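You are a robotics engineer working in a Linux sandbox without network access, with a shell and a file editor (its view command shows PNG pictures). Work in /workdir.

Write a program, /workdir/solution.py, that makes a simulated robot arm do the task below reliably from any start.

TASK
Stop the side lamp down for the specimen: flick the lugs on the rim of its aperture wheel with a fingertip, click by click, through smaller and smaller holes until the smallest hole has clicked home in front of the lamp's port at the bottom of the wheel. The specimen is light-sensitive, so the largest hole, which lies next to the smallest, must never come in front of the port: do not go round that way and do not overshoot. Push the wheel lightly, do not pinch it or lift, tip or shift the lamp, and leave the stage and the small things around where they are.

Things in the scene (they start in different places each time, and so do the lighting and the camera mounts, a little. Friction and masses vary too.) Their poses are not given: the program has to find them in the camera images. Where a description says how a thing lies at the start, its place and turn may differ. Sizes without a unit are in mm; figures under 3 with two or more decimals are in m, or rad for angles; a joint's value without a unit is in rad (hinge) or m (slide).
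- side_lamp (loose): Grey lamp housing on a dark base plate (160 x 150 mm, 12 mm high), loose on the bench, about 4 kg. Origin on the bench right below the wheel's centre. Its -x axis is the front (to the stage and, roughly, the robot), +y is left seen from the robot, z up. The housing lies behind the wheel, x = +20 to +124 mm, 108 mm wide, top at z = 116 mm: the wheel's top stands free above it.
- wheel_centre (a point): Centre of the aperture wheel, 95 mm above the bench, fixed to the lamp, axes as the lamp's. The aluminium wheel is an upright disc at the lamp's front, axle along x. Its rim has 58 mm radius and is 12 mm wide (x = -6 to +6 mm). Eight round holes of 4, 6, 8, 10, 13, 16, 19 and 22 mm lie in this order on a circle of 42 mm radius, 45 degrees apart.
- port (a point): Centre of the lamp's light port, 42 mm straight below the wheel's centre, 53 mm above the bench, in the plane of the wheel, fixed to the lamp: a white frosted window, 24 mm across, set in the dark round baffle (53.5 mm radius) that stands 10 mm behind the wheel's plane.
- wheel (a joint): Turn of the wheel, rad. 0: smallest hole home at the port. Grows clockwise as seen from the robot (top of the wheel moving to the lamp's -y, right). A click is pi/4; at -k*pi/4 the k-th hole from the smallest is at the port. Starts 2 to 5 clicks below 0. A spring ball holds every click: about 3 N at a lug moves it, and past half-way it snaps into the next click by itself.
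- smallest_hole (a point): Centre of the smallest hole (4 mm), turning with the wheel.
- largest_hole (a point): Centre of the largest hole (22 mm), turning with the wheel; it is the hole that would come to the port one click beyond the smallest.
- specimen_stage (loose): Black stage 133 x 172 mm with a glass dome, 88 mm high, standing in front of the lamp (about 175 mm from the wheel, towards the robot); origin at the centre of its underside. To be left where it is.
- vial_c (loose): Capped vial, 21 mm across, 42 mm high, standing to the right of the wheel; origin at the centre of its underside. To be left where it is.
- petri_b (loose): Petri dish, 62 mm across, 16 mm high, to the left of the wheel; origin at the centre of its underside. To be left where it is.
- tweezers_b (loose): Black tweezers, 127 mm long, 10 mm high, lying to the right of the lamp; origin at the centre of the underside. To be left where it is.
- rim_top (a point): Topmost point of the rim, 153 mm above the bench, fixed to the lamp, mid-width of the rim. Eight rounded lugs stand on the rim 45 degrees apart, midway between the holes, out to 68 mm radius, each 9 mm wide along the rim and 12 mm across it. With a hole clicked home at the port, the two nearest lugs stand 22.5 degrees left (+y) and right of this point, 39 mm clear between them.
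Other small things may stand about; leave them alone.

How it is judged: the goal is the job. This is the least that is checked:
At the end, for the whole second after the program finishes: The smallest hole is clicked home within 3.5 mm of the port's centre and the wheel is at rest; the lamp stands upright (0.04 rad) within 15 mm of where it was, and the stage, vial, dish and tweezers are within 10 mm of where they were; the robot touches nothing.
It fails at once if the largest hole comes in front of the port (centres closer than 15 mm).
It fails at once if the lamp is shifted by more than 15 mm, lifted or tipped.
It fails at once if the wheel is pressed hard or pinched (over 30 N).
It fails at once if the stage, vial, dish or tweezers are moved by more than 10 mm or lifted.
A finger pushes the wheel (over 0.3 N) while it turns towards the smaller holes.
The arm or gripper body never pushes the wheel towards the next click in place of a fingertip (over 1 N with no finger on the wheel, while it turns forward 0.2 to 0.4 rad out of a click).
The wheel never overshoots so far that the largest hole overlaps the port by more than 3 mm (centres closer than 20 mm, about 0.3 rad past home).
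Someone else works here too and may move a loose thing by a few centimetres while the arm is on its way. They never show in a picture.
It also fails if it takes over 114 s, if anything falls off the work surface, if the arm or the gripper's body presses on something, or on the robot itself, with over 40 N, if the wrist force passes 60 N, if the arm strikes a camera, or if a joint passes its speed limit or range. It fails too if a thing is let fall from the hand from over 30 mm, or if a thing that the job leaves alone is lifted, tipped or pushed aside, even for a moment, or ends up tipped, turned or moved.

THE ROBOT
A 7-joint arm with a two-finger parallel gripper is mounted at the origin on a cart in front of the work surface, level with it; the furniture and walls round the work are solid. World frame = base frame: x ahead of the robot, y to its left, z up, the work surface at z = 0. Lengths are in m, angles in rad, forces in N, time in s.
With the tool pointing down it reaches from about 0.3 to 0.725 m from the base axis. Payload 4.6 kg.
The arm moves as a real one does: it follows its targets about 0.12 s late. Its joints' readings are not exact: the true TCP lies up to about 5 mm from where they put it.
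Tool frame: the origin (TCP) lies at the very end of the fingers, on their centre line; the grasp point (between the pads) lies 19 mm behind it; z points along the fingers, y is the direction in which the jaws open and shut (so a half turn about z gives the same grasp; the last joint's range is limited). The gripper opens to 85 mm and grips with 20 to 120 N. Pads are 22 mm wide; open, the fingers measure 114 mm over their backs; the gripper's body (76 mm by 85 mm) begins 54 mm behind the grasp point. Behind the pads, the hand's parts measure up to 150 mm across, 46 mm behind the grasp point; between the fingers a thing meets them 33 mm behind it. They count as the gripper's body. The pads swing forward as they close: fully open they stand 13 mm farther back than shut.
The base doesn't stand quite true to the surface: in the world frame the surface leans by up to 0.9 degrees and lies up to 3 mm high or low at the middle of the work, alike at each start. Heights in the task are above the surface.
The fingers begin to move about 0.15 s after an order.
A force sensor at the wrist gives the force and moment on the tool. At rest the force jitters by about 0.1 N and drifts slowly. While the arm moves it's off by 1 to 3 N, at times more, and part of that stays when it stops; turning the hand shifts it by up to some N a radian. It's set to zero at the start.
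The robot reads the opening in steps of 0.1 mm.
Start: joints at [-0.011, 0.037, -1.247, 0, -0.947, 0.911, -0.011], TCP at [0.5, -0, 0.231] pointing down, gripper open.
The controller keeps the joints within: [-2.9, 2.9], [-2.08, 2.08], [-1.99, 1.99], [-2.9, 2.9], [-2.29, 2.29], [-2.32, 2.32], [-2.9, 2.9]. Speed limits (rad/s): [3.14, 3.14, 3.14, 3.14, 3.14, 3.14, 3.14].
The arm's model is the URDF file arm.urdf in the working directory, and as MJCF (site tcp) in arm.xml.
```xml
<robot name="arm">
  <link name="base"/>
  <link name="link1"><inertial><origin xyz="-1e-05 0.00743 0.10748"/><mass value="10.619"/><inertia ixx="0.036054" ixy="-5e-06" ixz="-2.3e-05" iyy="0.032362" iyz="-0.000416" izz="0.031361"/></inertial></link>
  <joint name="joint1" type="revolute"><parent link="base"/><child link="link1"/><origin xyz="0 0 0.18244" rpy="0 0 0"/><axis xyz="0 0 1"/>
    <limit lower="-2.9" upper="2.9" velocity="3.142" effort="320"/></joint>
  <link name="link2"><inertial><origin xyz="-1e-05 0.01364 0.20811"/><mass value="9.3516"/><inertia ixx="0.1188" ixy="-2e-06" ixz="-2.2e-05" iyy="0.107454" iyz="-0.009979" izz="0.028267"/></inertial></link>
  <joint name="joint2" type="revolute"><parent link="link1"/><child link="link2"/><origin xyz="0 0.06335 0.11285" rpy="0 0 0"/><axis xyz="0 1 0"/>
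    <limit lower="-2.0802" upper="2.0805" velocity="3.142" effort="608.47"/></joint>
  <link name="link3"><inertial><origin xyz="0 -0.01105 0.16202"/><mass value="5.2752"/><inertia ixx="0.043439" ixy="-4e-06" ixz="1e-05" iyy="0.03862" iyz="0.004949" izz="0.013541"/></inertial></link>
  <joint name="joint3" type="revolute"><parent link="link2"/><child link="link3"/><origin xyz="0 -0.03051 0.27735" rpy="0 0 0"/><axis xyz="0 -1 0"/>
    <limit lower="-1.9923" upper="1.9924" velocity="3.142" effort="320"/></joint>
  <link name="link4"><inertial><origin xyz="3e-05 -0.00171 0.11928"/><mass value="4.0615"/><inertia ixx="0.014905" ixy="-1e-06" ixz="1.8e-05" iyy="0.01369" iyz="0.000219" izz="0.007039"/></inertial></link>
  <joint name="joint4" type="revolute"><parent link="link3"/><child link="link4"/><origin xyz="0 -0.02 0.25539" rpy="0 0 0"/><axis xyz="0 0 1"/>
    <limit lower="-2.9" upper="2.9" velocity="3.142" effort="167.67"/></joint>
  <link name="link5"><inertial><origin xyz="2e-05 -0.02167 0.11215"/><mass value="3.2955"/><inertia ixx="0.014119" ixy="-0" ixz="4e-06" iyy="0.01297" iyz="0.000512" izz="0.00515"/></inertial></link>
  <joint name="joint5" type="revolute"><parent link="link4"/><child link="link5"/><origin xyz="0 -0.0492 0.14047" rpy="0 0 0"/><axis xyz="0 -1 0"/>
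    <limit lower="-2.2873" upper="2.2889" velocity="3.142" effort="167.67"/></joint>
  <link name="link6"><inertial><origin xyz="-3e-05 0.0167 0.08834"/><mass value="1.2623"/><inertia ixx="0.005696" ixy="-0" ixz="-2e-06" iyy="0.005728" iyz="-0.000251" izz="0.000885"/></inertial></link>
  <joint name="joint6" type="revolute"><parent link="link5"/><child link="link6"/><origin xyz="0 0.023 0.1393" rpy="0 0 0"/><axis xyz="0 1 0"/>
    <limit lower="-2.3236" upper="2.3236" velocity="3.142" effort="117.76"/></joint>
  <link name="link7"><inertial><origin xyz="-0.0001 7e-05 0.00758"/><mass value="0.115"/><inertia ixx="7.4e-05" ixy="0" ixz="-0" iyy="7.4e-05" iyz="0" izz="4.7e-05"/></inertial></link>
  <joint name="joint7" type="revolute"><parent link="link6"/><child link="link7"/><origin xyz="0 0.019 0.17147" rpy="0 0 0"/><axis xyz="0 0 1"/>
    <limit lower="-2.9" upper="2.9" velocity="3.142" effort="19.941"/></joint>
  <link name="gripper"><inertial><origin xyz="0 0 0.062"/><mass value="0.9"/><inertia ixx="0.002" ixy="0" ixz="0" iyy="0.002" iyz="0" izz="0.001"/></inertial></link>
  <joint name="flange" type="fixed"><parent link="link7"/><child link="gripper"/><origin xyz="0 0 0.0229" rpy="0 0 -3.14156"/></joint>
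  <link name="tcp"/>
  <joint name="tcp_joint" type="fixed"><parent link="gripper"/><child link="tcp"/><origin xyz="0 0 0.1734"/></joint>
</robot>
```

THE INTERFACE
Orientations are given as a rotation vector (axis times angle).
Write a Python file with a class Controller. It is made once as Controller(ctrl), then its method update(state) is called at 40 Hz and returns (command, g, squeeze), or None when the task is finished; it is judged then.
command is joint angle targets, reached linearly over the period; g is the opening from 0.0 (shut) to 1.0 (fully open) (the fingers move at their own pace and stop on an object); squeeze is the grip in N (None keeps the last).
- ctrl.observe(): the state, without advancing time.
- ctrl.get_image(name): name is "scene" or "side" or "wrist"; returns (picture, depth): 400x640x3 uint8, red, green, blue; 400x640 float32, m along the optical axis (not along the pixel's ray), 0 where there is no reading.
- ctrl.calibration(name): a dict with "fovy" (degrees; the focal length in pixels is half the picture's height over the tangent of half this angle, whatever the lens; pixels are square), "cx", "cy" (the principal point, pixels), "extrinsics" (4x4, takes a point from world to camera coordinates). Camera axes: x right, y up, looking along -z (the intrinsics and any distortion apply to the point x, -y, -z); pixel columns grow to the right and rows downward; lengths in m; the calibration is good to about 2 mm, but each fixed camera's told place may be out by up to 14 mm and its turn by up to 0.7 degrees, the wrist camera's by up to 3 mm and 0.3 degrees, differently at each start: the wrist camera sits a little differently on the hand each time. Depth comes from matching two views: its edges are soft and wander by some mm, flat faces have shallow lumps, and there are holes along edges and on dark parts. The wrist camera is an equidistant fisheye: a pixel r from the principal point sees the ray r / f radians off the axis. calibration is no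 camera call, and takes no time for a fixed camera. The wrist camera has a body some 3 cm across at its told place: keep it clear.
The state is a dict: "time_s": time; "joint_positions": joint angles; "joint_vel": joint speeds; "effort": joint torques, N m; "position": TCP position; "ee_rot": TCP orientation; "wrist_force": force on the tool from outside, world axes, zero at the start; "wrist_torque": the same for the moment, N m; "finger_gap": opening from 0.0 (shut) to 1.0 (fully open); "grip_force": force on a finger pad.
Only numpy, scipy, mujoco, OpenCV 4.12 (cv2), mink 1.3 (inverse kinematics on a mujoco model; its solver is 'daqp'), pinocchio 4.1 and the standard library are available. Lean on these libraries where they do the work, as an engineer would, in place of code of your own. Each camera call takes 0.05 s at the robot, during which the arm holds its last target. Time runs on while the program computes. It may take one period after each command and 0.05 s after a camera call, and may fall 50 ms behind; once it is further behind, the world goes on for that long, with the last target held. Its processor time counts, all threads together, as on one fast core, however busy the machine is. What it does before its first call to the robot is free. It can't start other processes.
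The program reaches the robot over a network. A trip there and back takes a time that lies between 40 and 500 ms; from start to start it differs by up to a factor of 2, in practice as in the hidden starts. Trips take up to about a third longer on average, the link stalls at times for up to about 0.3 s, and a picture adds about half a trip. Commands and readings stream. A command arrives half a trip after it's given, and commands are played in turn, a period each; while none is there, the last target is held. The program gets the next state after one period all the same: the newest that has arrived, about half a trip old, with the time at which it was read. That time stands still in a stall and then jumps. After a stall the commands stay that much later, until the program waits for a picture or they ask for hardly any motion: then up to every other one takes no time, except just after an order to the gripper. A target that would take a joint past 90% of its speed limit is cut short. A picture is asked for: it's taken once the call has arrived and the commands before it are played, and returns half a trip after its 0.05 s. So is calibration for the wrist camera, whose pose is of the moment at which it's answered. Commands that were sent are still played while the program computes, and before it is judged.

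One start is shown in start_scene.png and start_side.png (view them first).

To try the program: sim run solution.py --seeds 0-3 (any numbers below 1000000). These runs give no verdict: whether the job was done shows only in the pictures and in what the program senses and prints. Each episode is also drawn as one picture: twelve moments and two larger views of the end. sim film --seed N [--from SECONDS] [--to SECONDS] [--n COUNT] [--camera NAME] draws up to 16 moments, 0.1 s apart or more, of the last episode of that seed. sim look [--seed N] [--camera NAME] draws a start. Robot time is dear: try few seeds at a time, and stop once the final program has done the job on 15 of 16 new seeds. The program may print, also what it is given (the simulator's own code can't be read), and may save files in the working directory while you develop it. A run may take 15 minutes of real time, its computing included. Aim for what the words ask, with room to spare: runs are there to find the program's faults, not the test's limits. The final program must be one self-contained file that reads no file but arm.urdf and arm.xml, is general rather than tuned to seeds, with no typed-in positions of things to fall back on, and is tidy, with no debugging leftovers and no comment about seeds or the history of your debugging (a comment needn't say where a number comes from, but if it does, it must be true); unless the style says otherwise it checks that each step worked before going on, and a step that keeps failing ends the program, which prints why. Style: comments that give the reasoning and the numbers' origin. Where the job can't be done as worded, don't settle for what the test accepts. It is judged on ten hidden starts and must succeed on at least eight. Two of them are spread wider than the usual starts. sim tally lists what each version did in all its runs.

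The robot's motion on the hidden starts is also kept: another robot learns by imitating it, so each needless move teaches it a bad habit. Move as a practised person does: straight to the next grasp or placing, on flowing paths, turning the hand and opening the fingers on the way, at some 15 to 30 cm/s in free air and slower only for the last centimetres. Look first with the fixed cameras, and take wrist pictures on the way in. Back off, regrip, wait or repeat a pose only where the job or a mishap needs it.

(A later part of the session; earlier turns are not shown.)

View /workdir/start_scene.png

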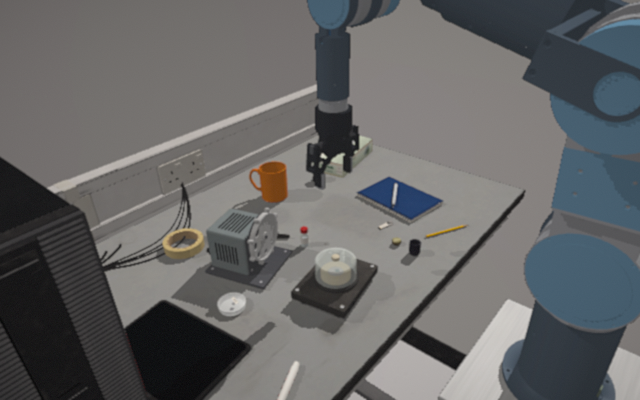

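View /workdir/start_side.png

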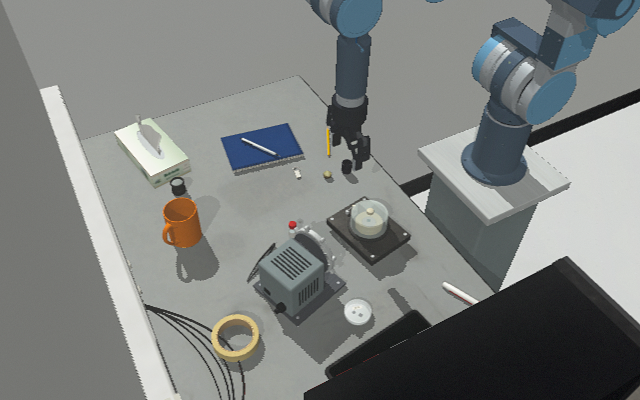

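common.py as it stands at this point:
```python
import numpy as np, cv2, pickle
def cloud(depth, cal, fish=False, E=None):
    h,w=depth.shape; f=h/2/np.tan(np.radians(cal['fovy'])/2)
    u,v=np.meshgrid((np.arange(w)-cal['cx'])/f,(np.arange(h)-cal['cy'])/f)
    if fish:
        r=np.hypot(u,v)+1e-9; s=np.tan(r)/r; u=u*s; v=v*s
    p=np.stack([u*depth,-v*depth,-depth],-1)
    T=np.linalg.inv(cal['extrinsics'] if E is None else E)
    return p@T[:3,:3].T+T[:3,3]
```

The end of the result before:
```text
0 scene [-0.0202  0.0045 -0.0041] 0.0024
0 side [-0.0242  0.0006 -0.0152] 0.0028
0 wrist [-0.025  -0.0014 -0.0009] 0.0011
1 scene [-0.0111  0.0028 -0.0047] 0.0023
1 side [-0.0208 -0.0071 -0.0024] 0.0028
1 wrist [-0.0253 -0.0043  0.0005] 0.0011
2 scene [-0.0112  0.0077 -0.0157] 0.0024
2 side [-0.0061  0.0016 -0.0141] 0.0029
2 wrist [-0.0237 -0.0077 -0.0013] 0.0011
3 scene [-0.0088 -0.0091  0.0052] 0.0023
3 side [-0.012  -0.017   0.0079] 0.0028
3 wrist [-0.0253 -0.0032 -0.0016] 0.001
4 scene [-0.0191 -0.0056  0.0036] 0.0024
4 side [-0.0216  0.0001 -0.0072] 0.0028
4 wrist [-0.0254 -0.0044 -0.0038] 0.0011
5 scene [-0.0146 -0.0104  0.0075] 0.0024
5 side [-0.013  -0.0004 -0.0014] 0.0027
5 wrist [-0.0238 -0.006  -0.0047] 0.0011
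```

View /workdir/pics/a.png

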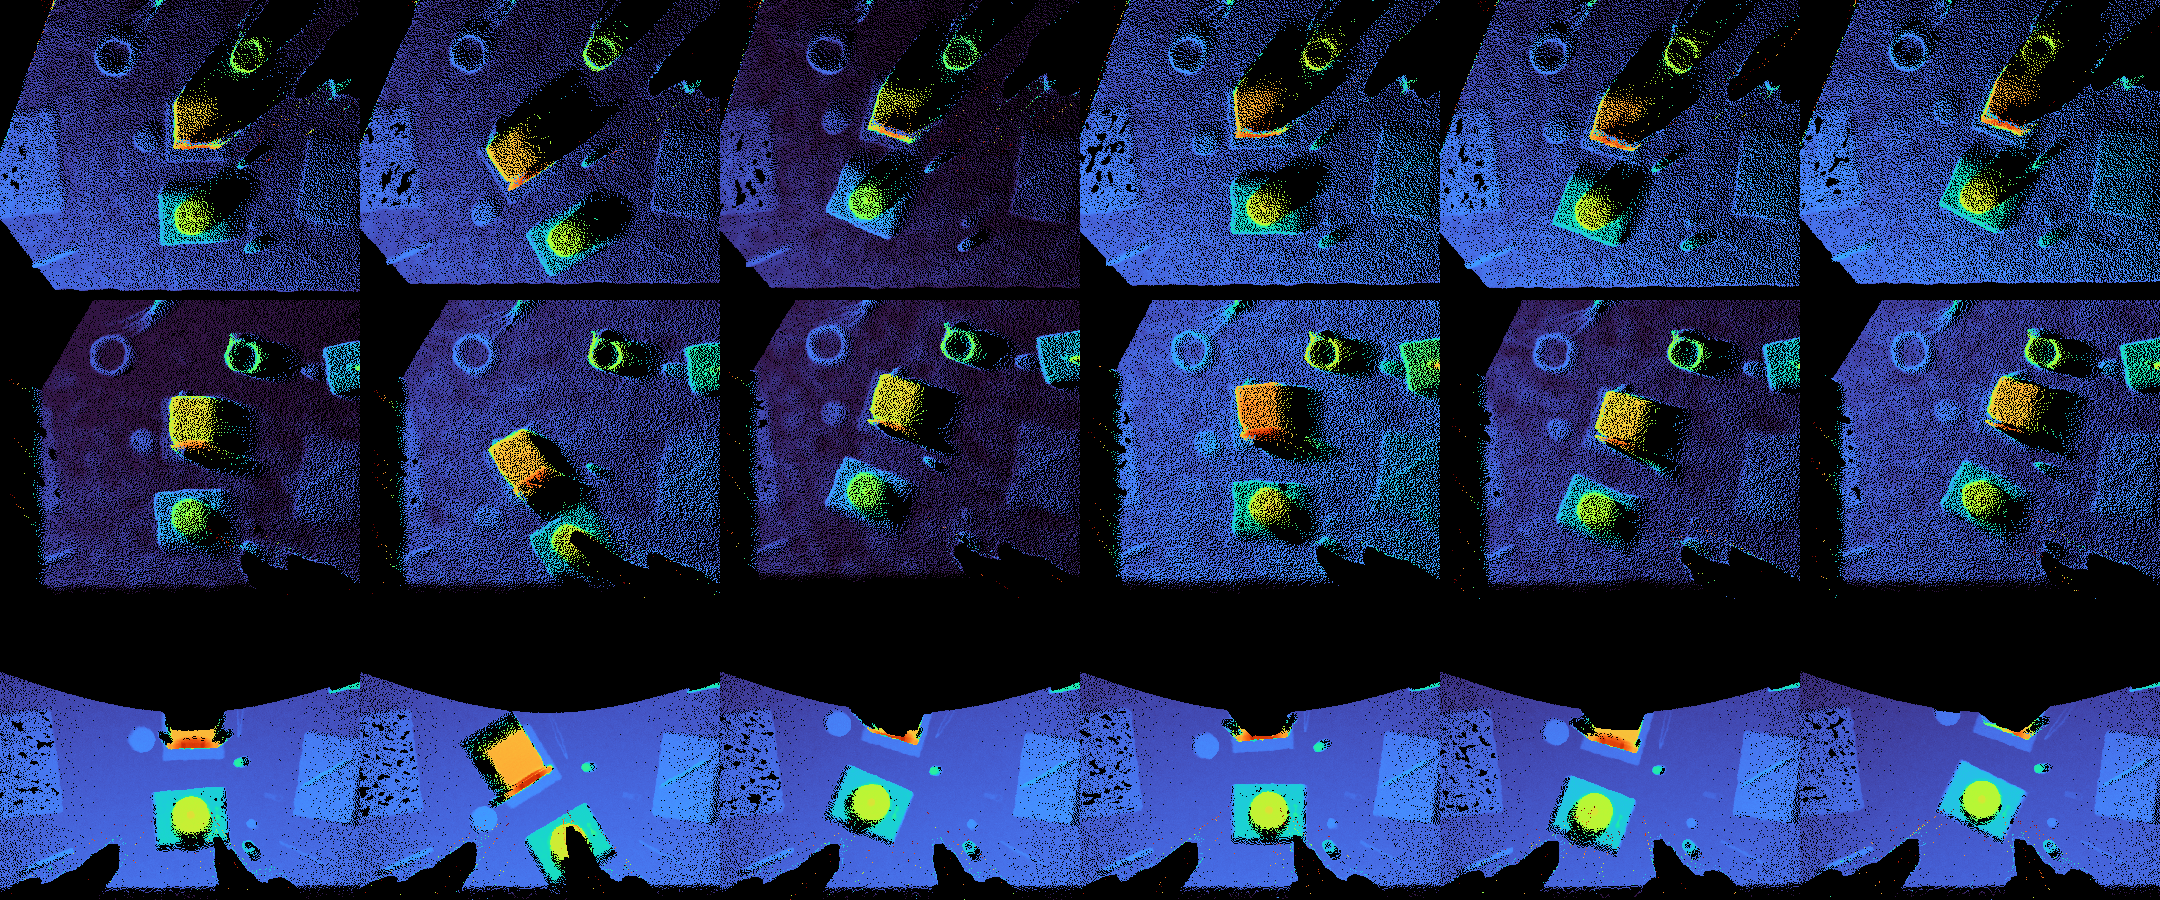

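```bash
cd /workdir; cat > probe1.py <<'E'
import numpy as np, pickle, time, cv2, mujoco, mink
from scipy.spatial.transform import Rotation as Rot
def cloud(depth, cal):
    h,w=depth.shape; f=h/2/np.tan(np.radians(cal['fovy'])/2)
    u,v=np.meshgrid((np.arange(w)-cal['cx'])/f,(np.arange(h)-cal['cy'])/f)
    p=np.stack([u*depth,-v*depth,-depth],-1)[depth>0]
    T=np.linalg.inv(cal['extrinsics'])
    return p@T[:3,:3].T+T[:3,3]
def level(P):
    P=P[(P[:,0]>.3)&(P[:,0]<.95)&(abs(P[:,1])<.4)&(P[:,2]<.2)&(P[:,2]>-.04)]
    A=np.c_[P[:,:2],np.ones(len(P))]; e=P[:,2]
    for tol in(.03,.012,.006,.004):
        m=abs(e)<tol; c=np.linalg.lstsq(A[m][::7],P[m,2][::7],rcond=None)[0]; e=P[:,2]-A@c
    return np.c_[P[:,:2],e]
def search(P):
    c=.005; o=np.array([.3,-.4]); ij=((P[:,:2]-o)/c).astype(int)
    def layer(a,b):
        g=np.zeros((131,161),'f4'); m=(P[:,2]>a)&(P[:,2]<b); g[ij[m,0],ij[m,1]]=1; return g
    top,ridge=layer(.106,.126),layer(.130,.17)
    k=np.arange(-32,33)*c; X,Y=np.meshgrid(k,k,indexing='ij'); best=(-1,)
    for a in np.radians(np.arange(-75,76,5)):
        x=X*np.cos(a)+Y*np.sin(a); y=-X*np.sin(a)+Y*np.cos(a)
        k1=np.where((x>-.008)&(x<.124)&(abs(y)<.054),1,np.where((x>-.03)&(x<.15)&(abs(y)<.08),-.5,0)).astype('f4')
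        k2=np.where((abs(x)<.011)&(abs(y)<.052),3,np.where((x>-.03)&(x<.15)&(abs(y)<.08),-.5,0)).astype('f4')
        s=cv2.filter2D(top,-1,k1,borderType=0)+cv2.filter2D(ridge,-1,k2,borderType=0)
        i=np.unravel_index(s.argmax(),s.shape)
        if s[i]>best[0]: best=(s[i],*(o+(np.array(i)+.5)*c),a)
    return np.array(best)
class Controller:
    def __init__(s, ctrl):
        s.m=mujoco.MjModel.from_xml_path('arm.xml'); s.cfg=mink.Configuration(s.m)
        s.task=mink.FrameTask('tcp','site',1.0,0.5); s.post=mink.PostureTask(s.m,1e-3)
        s.c=ctrl; s.gen=s.run(); s.st=ctrl.observe()
    def ik(s,p,R,q):
        s.cfg.update(q); s.task.set_target(mink.SE3.from_rotation_and_translation(mink.SO3.from_matrix(R),p))
        for i in range(30):
            v=mink.solve_ik(s.cfg,[s.task],1.0,'daqp',1e-4); s.cfg.integrate_inplace(v,1.0)
            if np.linalg.norm(v)<1e-5:break
        return s.cfg.q.copy()
    def run(s):
        d={}; res=[]
        for n in('scene','side'):
            d[n]=s.c.get_image(n); d[n+'_cal']=s.c.calibration(n)
            res.append(search(level(cloud(d[n][1],d[n+'_cal'])))); print(n,res[-1].round(3))
        d['wrist']=s.c.get_image('wrist'); d['wrist_cal']=s.c.calibration('wrist'); d['state']=s.c.observe()
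        _,x,y,a=np.mean(res,0); d['coarse']=(x,y,a)
        L=Rot.from_euler('z',a).as_matrix(); q=s.st['joint_positions'].copy(); d['views']=[]
        sg=None
        for tilt,off in[(15,(-.04,.04,.22)),(15,(0,.04,.19)),(15,(0,0,.19)),(0,(0,0,.19)),(25,(0,0,.19))]:
            t=np.radians(tilt); R=L@Rot.from_euler('y',-t).as_matrix()@np.diag([1,-1,-1.])
            p=np.array([x,y,0])+L@off
            q0=q.copy(); q0[6]=0; qn=s.ik(p,R,q0)
            if sg is None: sg=-np.sign(qn[6])
            print(qn.round(2)); qn[6]=np.clip(qn[6]+sg*np.pi,-2.8,2.8)
            N=int(40*max(1.0,abs(qn-q).max()*.85))
            for i in range(1,N+1):
                u=i/N; yield q+(qn-q)*u**3*(10-15*u+6*u*u),0.,20
            q=qn
            for i in range(8): yield q,0.,20
            t0=s.c.observe()['time_s']; im=s.c.get_image('wrist'); st=s.c.observe(); cal=s.c.calibration('wrist')
            print(tilt,off,t0,st['time_s'],st['position'].round(4),p.round(4),st['wrist_force'].round(1),st['finger_gap'])
            d['views'].append((im,cal,st,s.c.observe()))
        d['scene2']=s.c.get_image('scene')
        fn='data/p1_%.3f_%.3f.pkl'%(x,y); pickle.dump(d,open(fn,'wb')); print(fn)
    def update(s,st):
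        s.st=st; return next(s.gen,None)
E
python3 - <<'E'
from probe1 import *
for i in range(6):
    d=pickle.load(open(f'data/s{i}.pkl','rb'))
    for n in('scene','side'):
        t=time.process_time(); r=search(level(cloud(d[n][1],d[n+'_cal']))); print(i,n,r.round(3),round(time.process_time()-t,3))
E
```

```text
0 scene [ 4.895e+02  6.380e-01 -3.800e-02  0.000e+00] 0.551
0 side [ 6.61e+02  6.38e-01 -2.80e-02  0.00e+00] 0.538
1 scene [5.66e+02 5.58e-01 3.20e-02 5.24e-01] 0.543
1 side [6.035e+02 5.480e-01 2.200e-02 5.240e-01] 0.541
2 scene [ 4.365e+02  6.680e-01  2.200e-02 -2.620e-01] 0.534
2 side [ 5.82e+02  6.88e-01  2.70e-02 -2.62e-01] 0.537
3 scene [4.84e+02 6.68e-01 1.30e-02 0.00e+00] 0.534
3 side [ 6.66e+02  6.68e-01 -3.00e-03  8.70e-02] 0.532
4 scene [ 4.705e+02  6.480e-01  2.200e-02 -2.620e-01] 0.533
4 side [ 5.875e+02  6.430e-01  1.300e-02 -2.620e-01] 0.532
5 scene [ 4.22e+02  6.88e-01 -5.70e-02 -2.62e-01] 0.527
5 side [ 5.11e+02  6.82e-01 -6.80e-02 -2.62e-01] 0.543
```

```bash
cd /workdir; sim run probe1.py --seeds 0-2
```

```text
seed 0: ran (18.13 s, 0.17 s of it while the program computed)
  peaks (forces smoothed over 0.04 s; joint_speed as a share of its limit): {'wrist_N': 0.37, 'joint_speed': 0.7}
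  printed:
    scene [ 4.895e+02  6.380e-01 -3.800e-02  0.000e+00]
    side [ 6.44e+02  6.38e-01 -2.80e-02  0.00e+00]
    [ 0.    0.01 -1.35 -0.   -0.84  0.68  0.  ]
    15 (-0.04, 0.04, 0.22) 5.1167 5.85 [0.5975 0.0075 0.22  ] [0.5975 0.0075 0.22  ] [-0.7 -1.7 -0.2] 0.0
    [ 0.    0.14 -1.29 -0.   -0.77  0.68  0.  ]
    15 (0, 0.04, 0.19) 7.525 8.25 [0.6375 0.0077 0.1901] [0.6375 0.0075 0.19  ] [-0.5 -1.6 -0.1] 0.0
    [-0.07  0.14 -1.29  0.02 -0.77  0.68 -0.07]
    15 (0, 0, 0.19) 9.9 10.6417 [ 0.6375 -0.0324  0.19  ] [ 0.6375 -0.0325  0.19  ] [-0.6 -1.6 -0.2] 0.0
    [-0.06  0.49 -0.86  0.   -0.73  1.06 -0.06]
    0 (0, 0, 0.19) 12.3 13.025 [ 0.6375 -0.0325  0.1901] [ 0.6375 -0.0325  0.19  ] [-0.5 -1.6 -0.1] 0.0
    [-0.09 -0.05 -1.5   0.04 -0.85  0.4  -0.09]
    25 (0, 0, 0.19) 14.6833 15.4167 [ 0.6376 -0.0325  0.19  ] [ 0.6375 -0.0325  0.19  ] [-0.9 -1.7 -0.1] 0.0
    data/p1_0.637_-0.033.pkl
seed 1: ran (18.32 s, 0.07 s of it while the program computed)
  peaks (forces smoothed over 0.04 s; joint_speed as a share of its limit): {'wrist_N': 0.37, 'joint_speed': 0.7}
  printed:
    scene [5.66e+02 5.58e-01 3.20e-02 5.24e-01]
    side [6.16e+02 5.48e-01 2.20e-02 5.24e-01]
    [-0.07 -0.26 -1.56  0.14 -1.    0.62 -0.57]
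    15 (-0.04, 0.04, 0.22) 4.9833 5.7667 [0.4979 0.0421 0.22  ] [0.4979 0.0421 0.22  ] [-1.1  0.8  0.1] 0.0
    [-0.01 -0.15 -1.54  0.13 -0.93  0.6  -0.53]
    15 (0, 0.04, 0.19) 7.45 8.225 [0.5325 0.0621 0.1901] [0.5325 0.0621 0.19  ] [-0.9  0.6  0.2] 0.0
    [-0.09 -0.09 -1.49  0.15 -0.9   0.62 -0.6 ]
    15 (0, 0, 0.19) 9.9083 10.6667 [0.5525 0.0276 0.19  ] [0.5525 0.0275 0.19  ] [-0.8  0.8 -0.1] 0.0
    [ 0.04  0.2  -1.17  0.   -0.87  0.9  -0.48]
    0 (0, 0, 0.19) 12.35 13.1 [0.5525 0.0275 0.1901] [0.5525 0.0275 0.19  ] [-1.   0.9  0.2] 0.0
    [-0.21 -0.25 -1.67  0.29 -0.96  0.43 -0.74]
    25 (0, 0, 0.19) 14.775 15.55 [0.5526 0.0275 0.19  ] [0.5525 0.0275 0.19  ] [-0.9  0.6 -0.3] 0.0
    data/p1_0.552_0.027.pkl
seed 2: ran (14.6 s, 0.05 s of it while the program computed)
  peaks (forces smoothed over 0.04 s; joint_speed as a share of its limit): {'wrist_N': 0.38, 'joint_speed': 0.7}
  printed:
    scene [ 4.365e+02  6.680e-01  2.200e-02 -2.620e-01]
    side [ 5.845e+02  6.880e-01  2.700e-02 -2.620e-01]
    [ 0.18  0.22 -1.15 -0.11 -0.75  0.79  0.44]
    15 (-0.04, 0.04, 0.22) 4.1 4.575 [0.6492 0.074  0.22  ] [0.6492 0.074  0.22  ] [-0.2  0.3  0.3] 0.0
    [ 0.15  0.34 -1.09 -0.1  -0.69  0.79  0.41]
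    15 (0, 0.04, 0.19) 6.05 6.525 [0.6879 0.0637 0.1901] [0.6879 0.0636 0.19  ] [-0.3 -0.  -0.1] 0.0
    [ 0.09  0.29 -1.14 -0.09 -0.71  0.76  0.35]
    15 (0, 0, 0.19) 8.0083 8.5 [0.6775 0.0251 0.19  ] [0.6775 0.025  0.19  ] [-0.3  0.3 -0. ] 0.0
    [ 0.03  0.64 -0.68  0.   -0.66  1.16  0.29]
    0 (0, 0, 0.19) 9.975 10.4583 [0.6774 0.025  0.1901] [0.6775 0.025  0.19  ] [-0.3  0.  -0.2] 0.0
    [ 0.15  0.12 -1.34 -0.18 -0.84  0.44  0.42]
    25 (0, 0, 0.19) 11.925 12.4167 [0.6776 0.025  0.19  ] [0.6775 0.025  0.19  ] [-0.1  0.1 -0.2] 0.0
    data/p1_0.677_0.025.pkl
seed 0 drawn, picture: /workdir/pics/film_9_0.png
seed 1 drawn, picture: /workdir/pics/film_9_1.png
seed 2 drawn, picture: /workdir/pics/film_9_2.png
3 run
```

```bash
cd /workdir; cat > view2.py <<'E'
from common import *
import glob
fs=['data/p1_0.637_-0.033.pkl','data/p1_0.552_0.027.pkl','data/p1_0.677_0.025.pkl']
cols=[]
for f in fs:
    d=pickle.load(open(f,'rb'))
    cols.append(np.vstack([v[0][0][...,::-1] for v in d['views']]))
cv2.imwrite('pics/a.png',np.hstack(cols))
d=pickle.load(open(fs[0],'rb')); im,z=d['views'][2][0]
c=cv2.applyColorMap(np.clip((z-.1)/(.25)*255,0,255).astype('u1'),cv2.COLORMAP_TURBO); c[z==0]=0
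cv2.imwrite('pics/b.png',cv2.resize(np.hstack([im[60:380,150:470,::-1],c[60:380,150:470]]),None,fx=3,fy=3,interpolation=cv2.INTER_CUBIC))
E
python3 view2.py
```

View /workdir/pics/a.png

View /workdir/pics/b.png

View /workdir/pics/film_9_0.png

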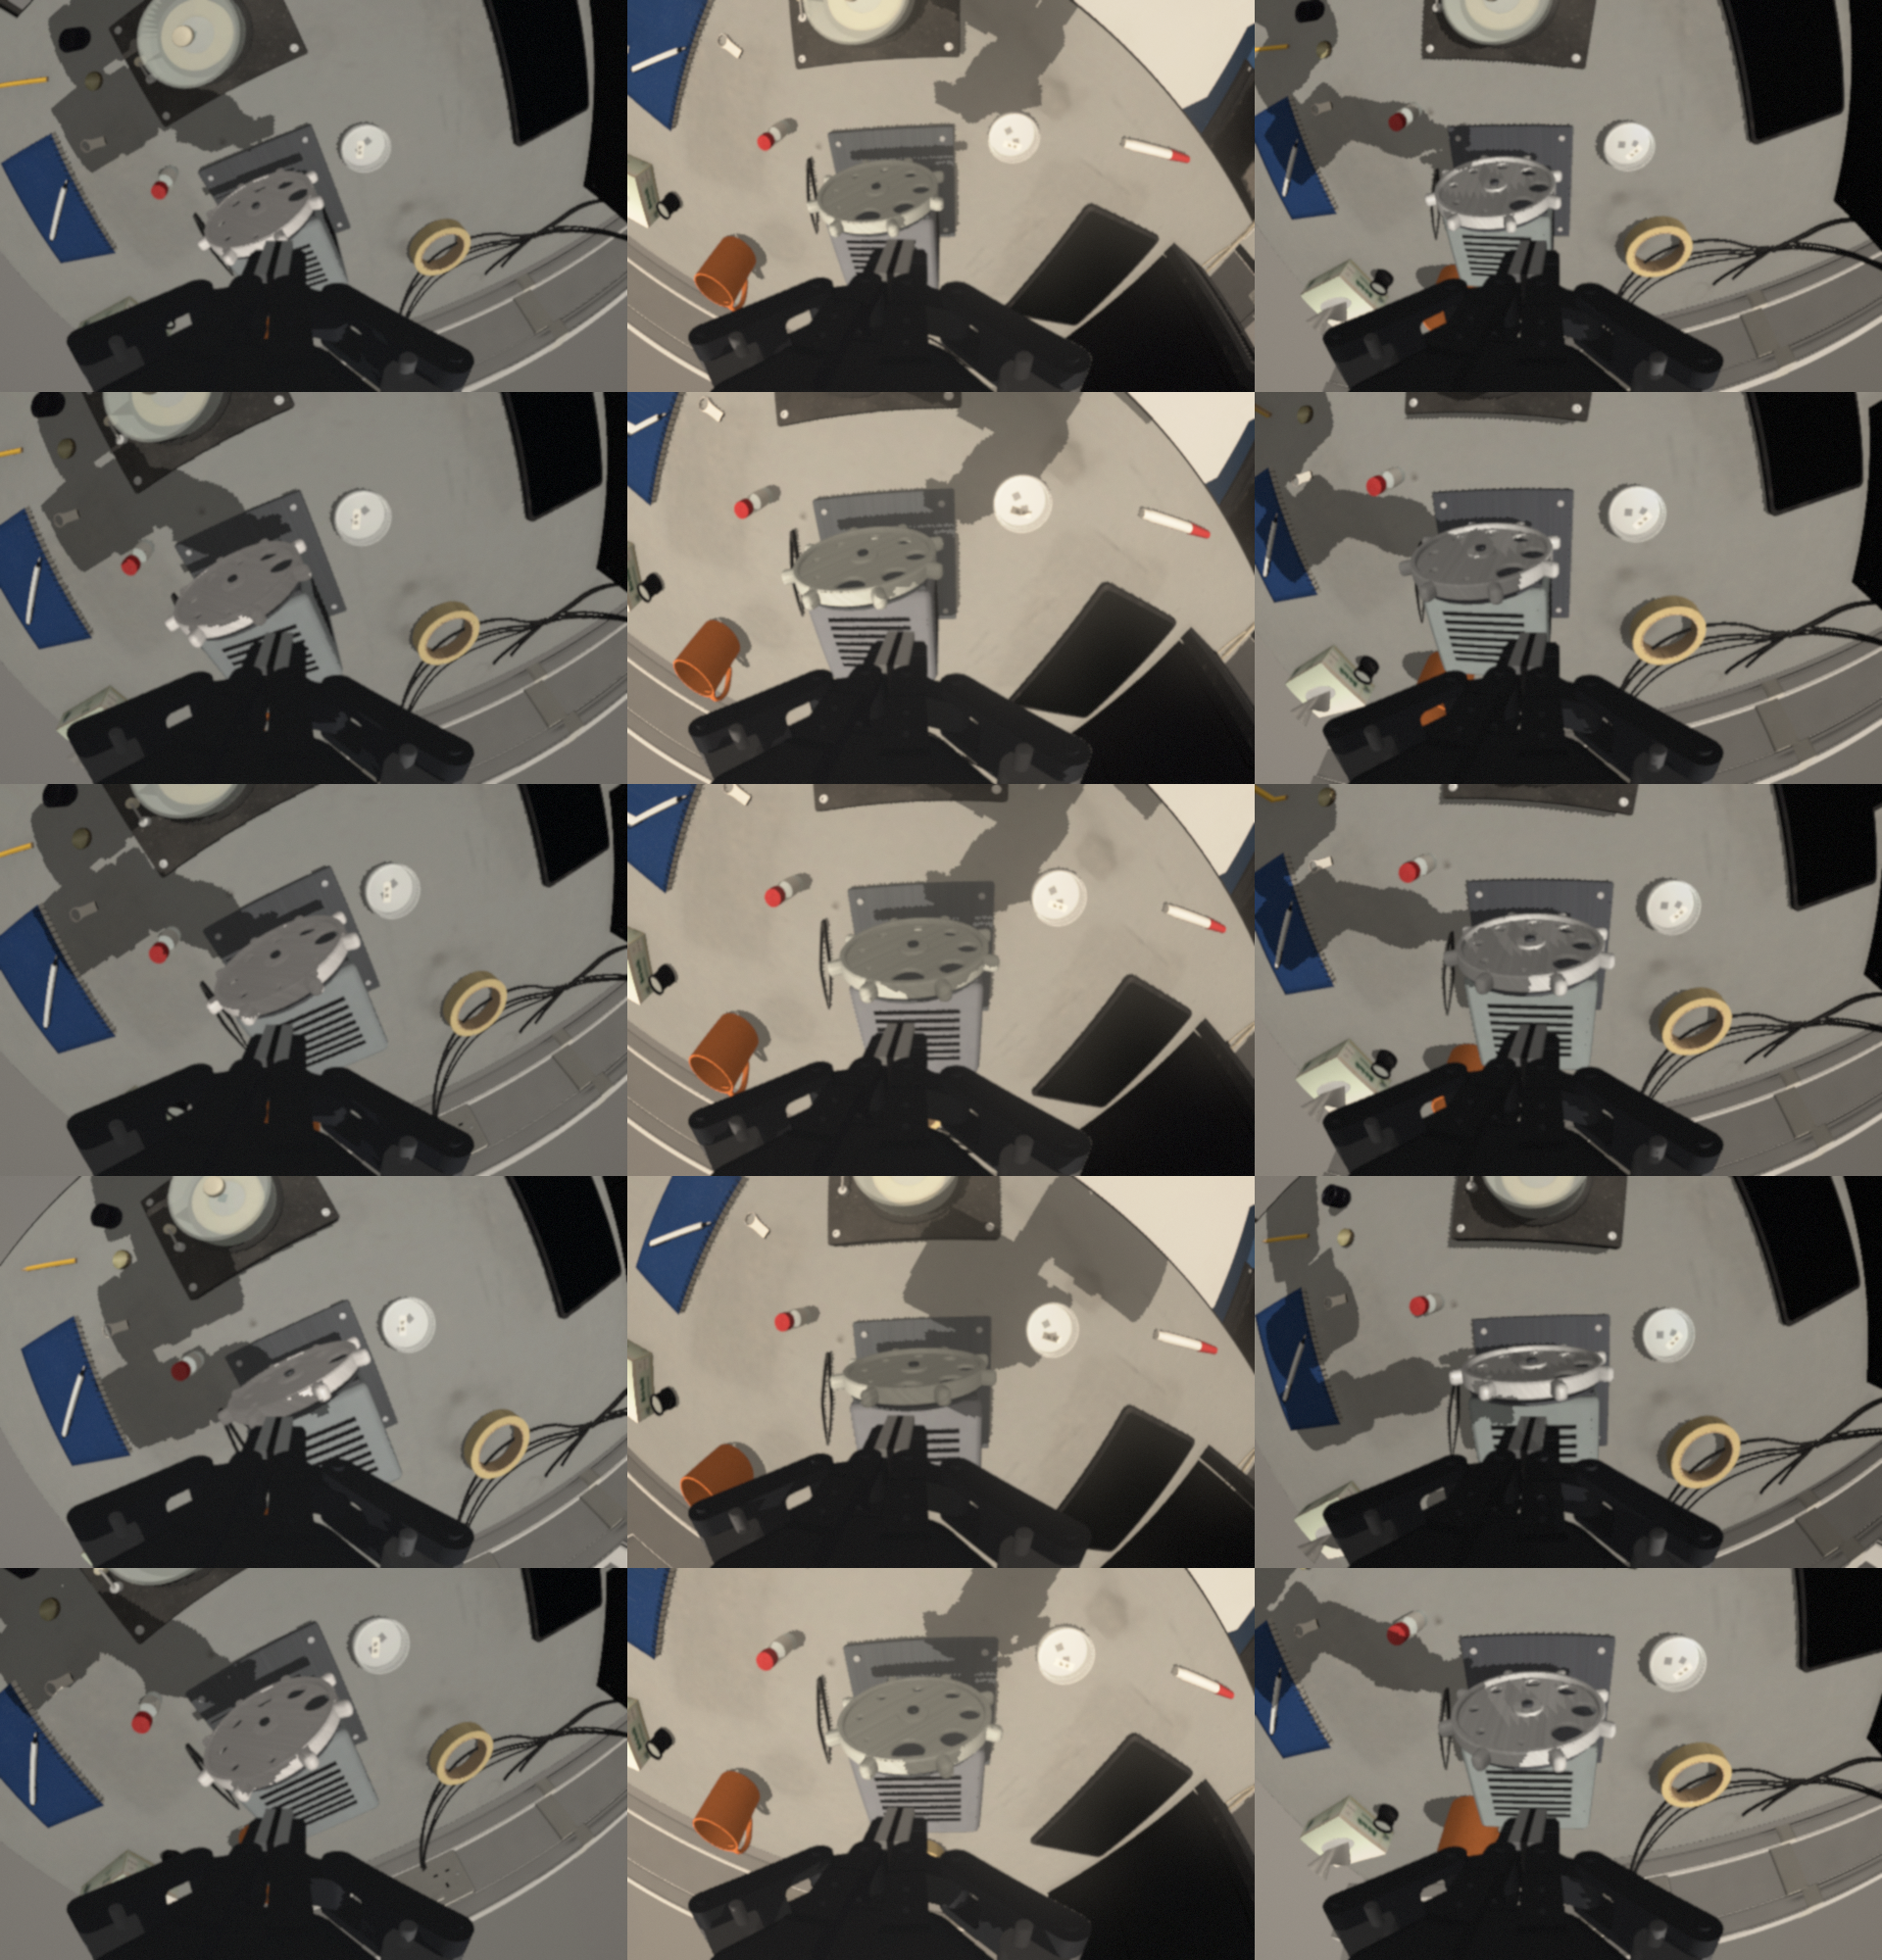

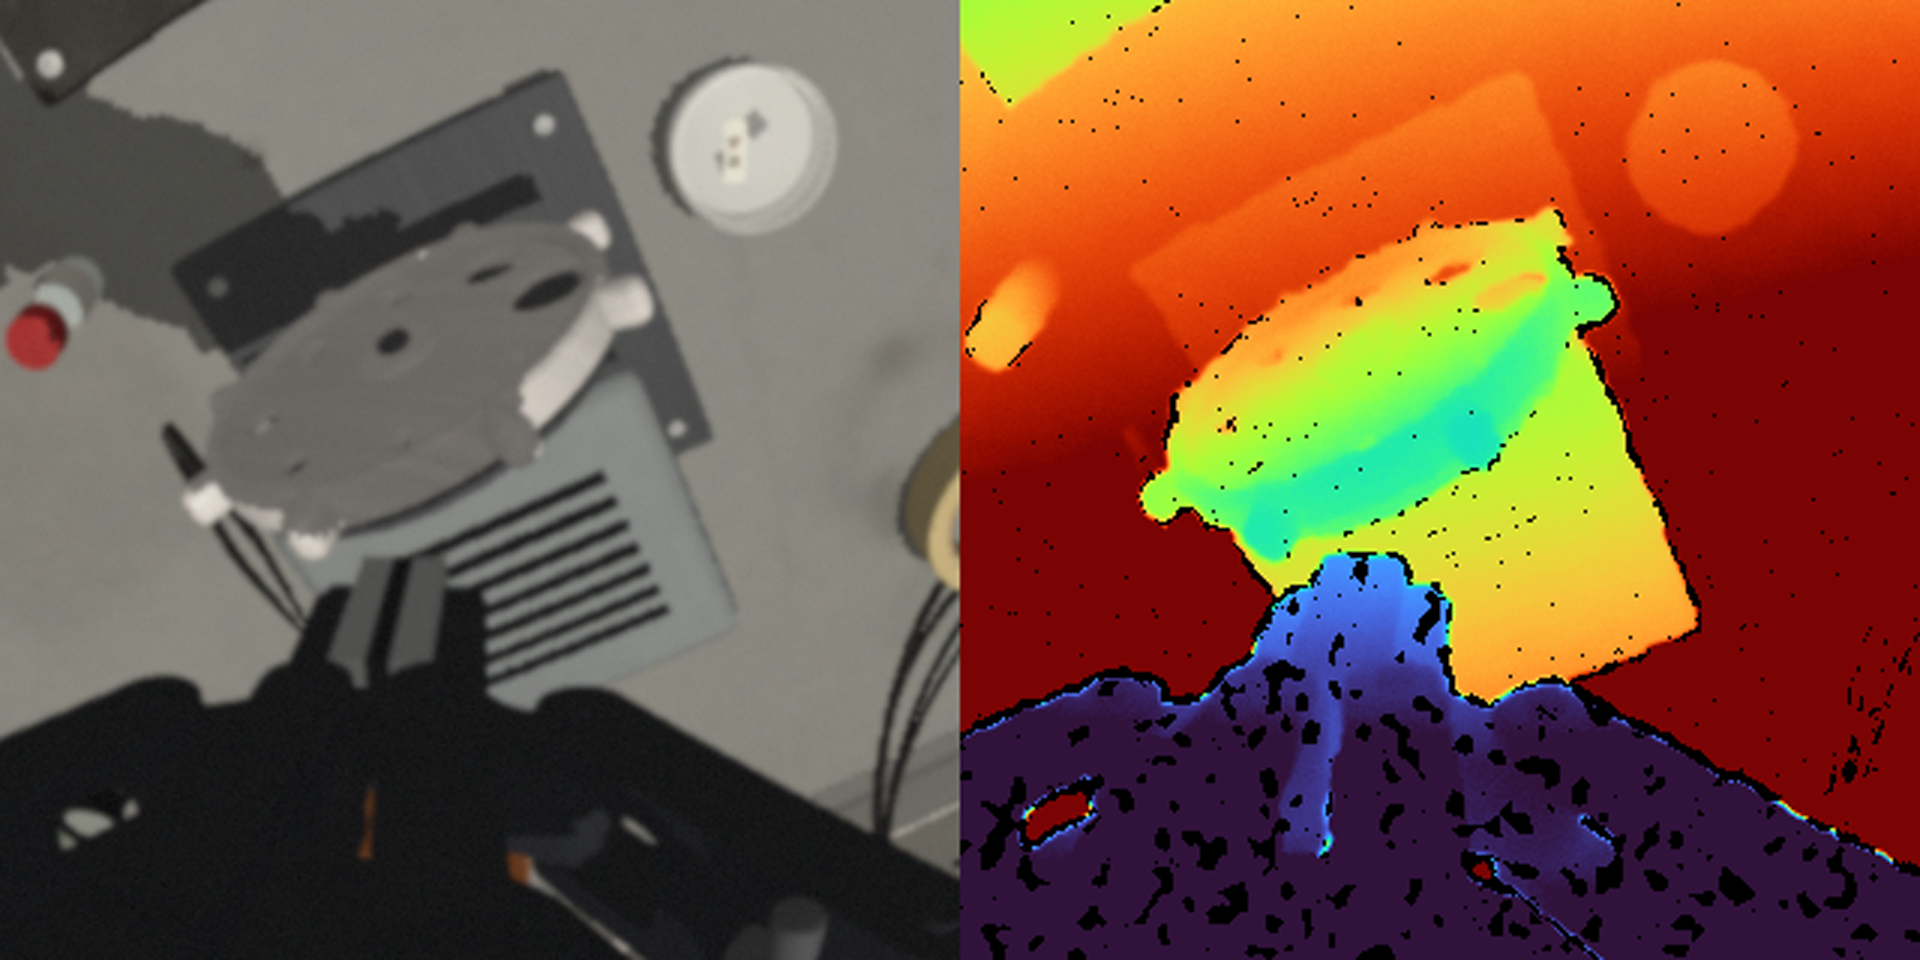

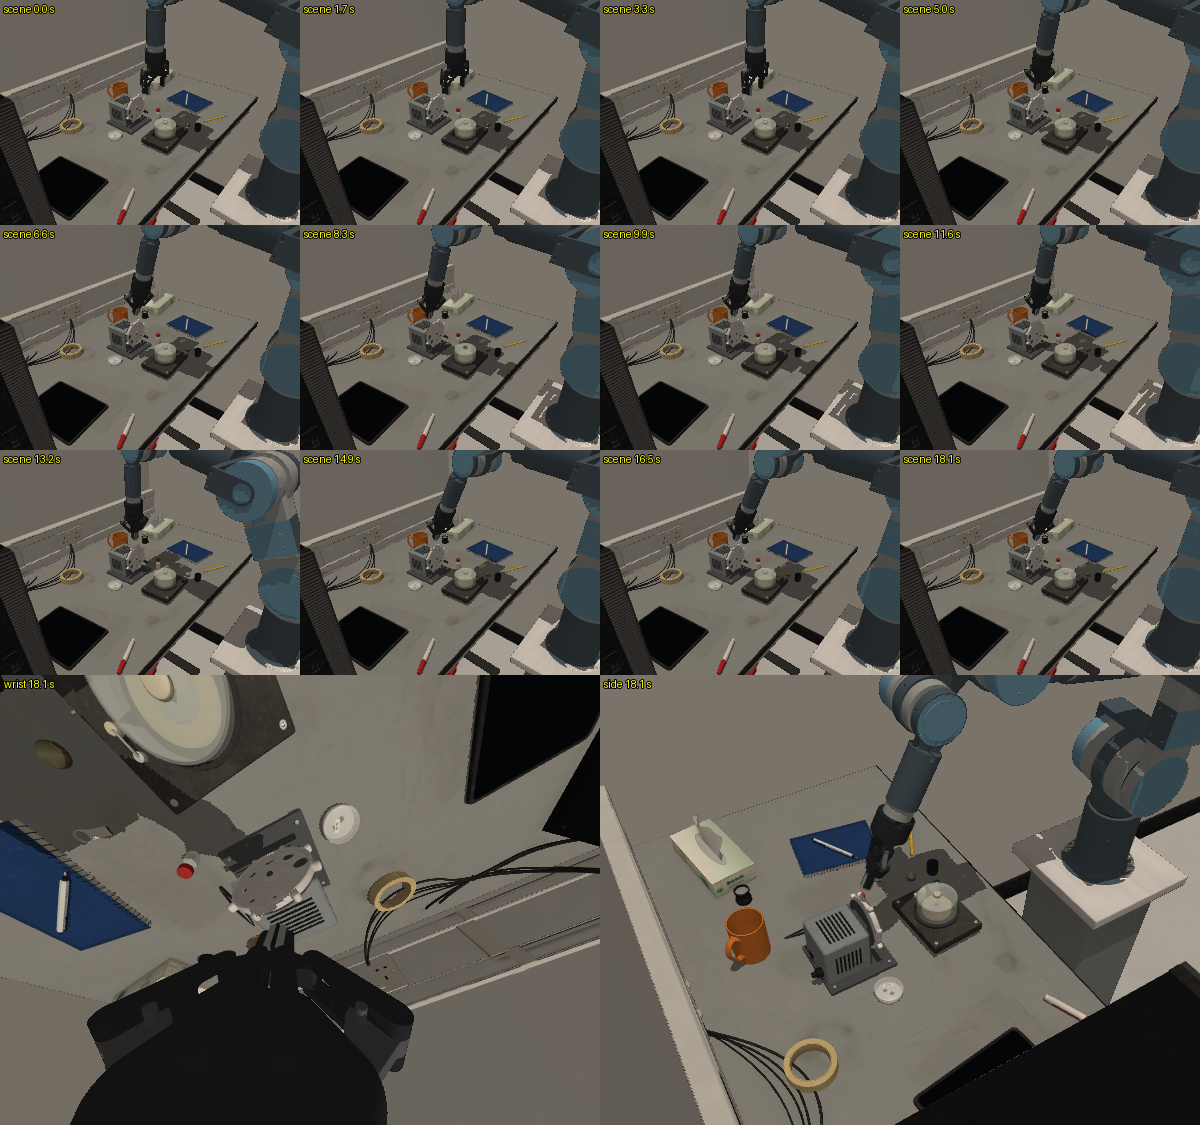

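```bash
cd /workdir; cat > view3.py <<'E'
from common import *
from scipy.spatial.transform import Rotation as Rot
fs=['data/p1_0.637_-0.033.pkl','data/p1_0.552_0.027.pkl','data/p1_0.677_0.025.pkl']
def plot(P,a,b,c,ra,rb,rc,s=10):
    W=int((ra[1]-ra[0])*s);H=int((rb[1]-rb[0])*s); im=np.zeros((H,W,3),'u1')
    for g in range(-200,200,5):
        col=(110,)*3 if g==0 else (45,)*3
        cv2.line(im,(int((g-ra[0])*s),0),(int((g-ra[0])*s),H),col); cv2.line(im,(0,int((rb[1]-g)*s)),(W,int((rb[1]-g)*s)),col)
    u=((P[:,a]-ra[0])*s).astype(int); v=((rb[1]-P[:,b])*s).astype(int); m=(u>=0)&(u<W-1)&(v>=0)&(v<H-1)
    col=cv2.applyColorMap(np.clip((P[m,c]-rc[0])/(rc[1]-rc[0])*255,0,255).astype('u1')[:,None],cv2.COLORMAP_TURBO)[:,0]
    for du in(0,1):
        for dv in (0,1): im[v[m]+dv,u[m]+du]=col
    return im
if __name__=='__main__':
  rows=[]
  for f in fs:
    d=pickle.load(open(f,'rb')); Ps=[]
    for (im,z),cal,st,st2 in d['views']:
        R=Rot.from_rotvec(st2['ee_rot']).as_matrix(); T=np.eye(4); T[:3,:3]=R; T[:3,3]=st2['position']
        P=(cloud(z,cal,True)[z>0]-st2['position'])@R*1000
        Ps.append(P[(abs(P[:,0])<25)&(abs(P[:,1])<25)&(P[:,2]<10)&(P[:,2]>-50)])
    print(np.linalg.inv(cal['extrinsics']@T).round(5))
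    P=np.vstack(Ps)
    rows.append(np.hstack([plot(P,1,2,0,(-25,25),(-50,10),(5,15)),plot(P[abs(P[:,1])<6],0,2,1,(-25,25),(-50,10),(-8,8)),plot(Ps[2],1,2,0,(-25,25),(-50,10),(5,15))]))
  cv2.imwrite('pics/a.png',np.vstack(rows))
E
python3 view3.py
```

View /workdir/pics/a.png

```text
[[ 3.1000e-04  9.5979e-01  2.8071e-01  7.1310e-02]
 [ 1.0000e+00 -1.7000e-04 -5.0000e-04  1.9540e-02]
 [-4.3000e-04  2.8071e-01 -9.5979e-01 -1.4303e-01]
 [ 0.0000e+00  0.0000e+00  0.0000e+00  1.0000e+00]]
[[ 3.1000e-04  9.5979e-01  2.8071e-01  7.1310e-02]
 [ 1.0000e+00 -1.8000e-04 -4.8000e-04  1.9540e-02]
 [-4.1000e-04  2.8071e-01 -9.5979e-01 -1.4303e-01]
 [ 0.0000e+00  0.0000e+00  0.0000e+00  1.0000e+00]]
[[ 3.0000e-04  9.5979e-01  2.8072e-01  7.1300e-02]
 [ 1.0000e+00 -1.7000e-04 -4.9000e-04  1.9540e-02]
 [-4.2000e-04  2.8072e-01 -9.5979e-01 -1.4303e-01]
 [ 0.0000e+00  0.0000e+00  0.0000e+00  1.0000e+00]]
```

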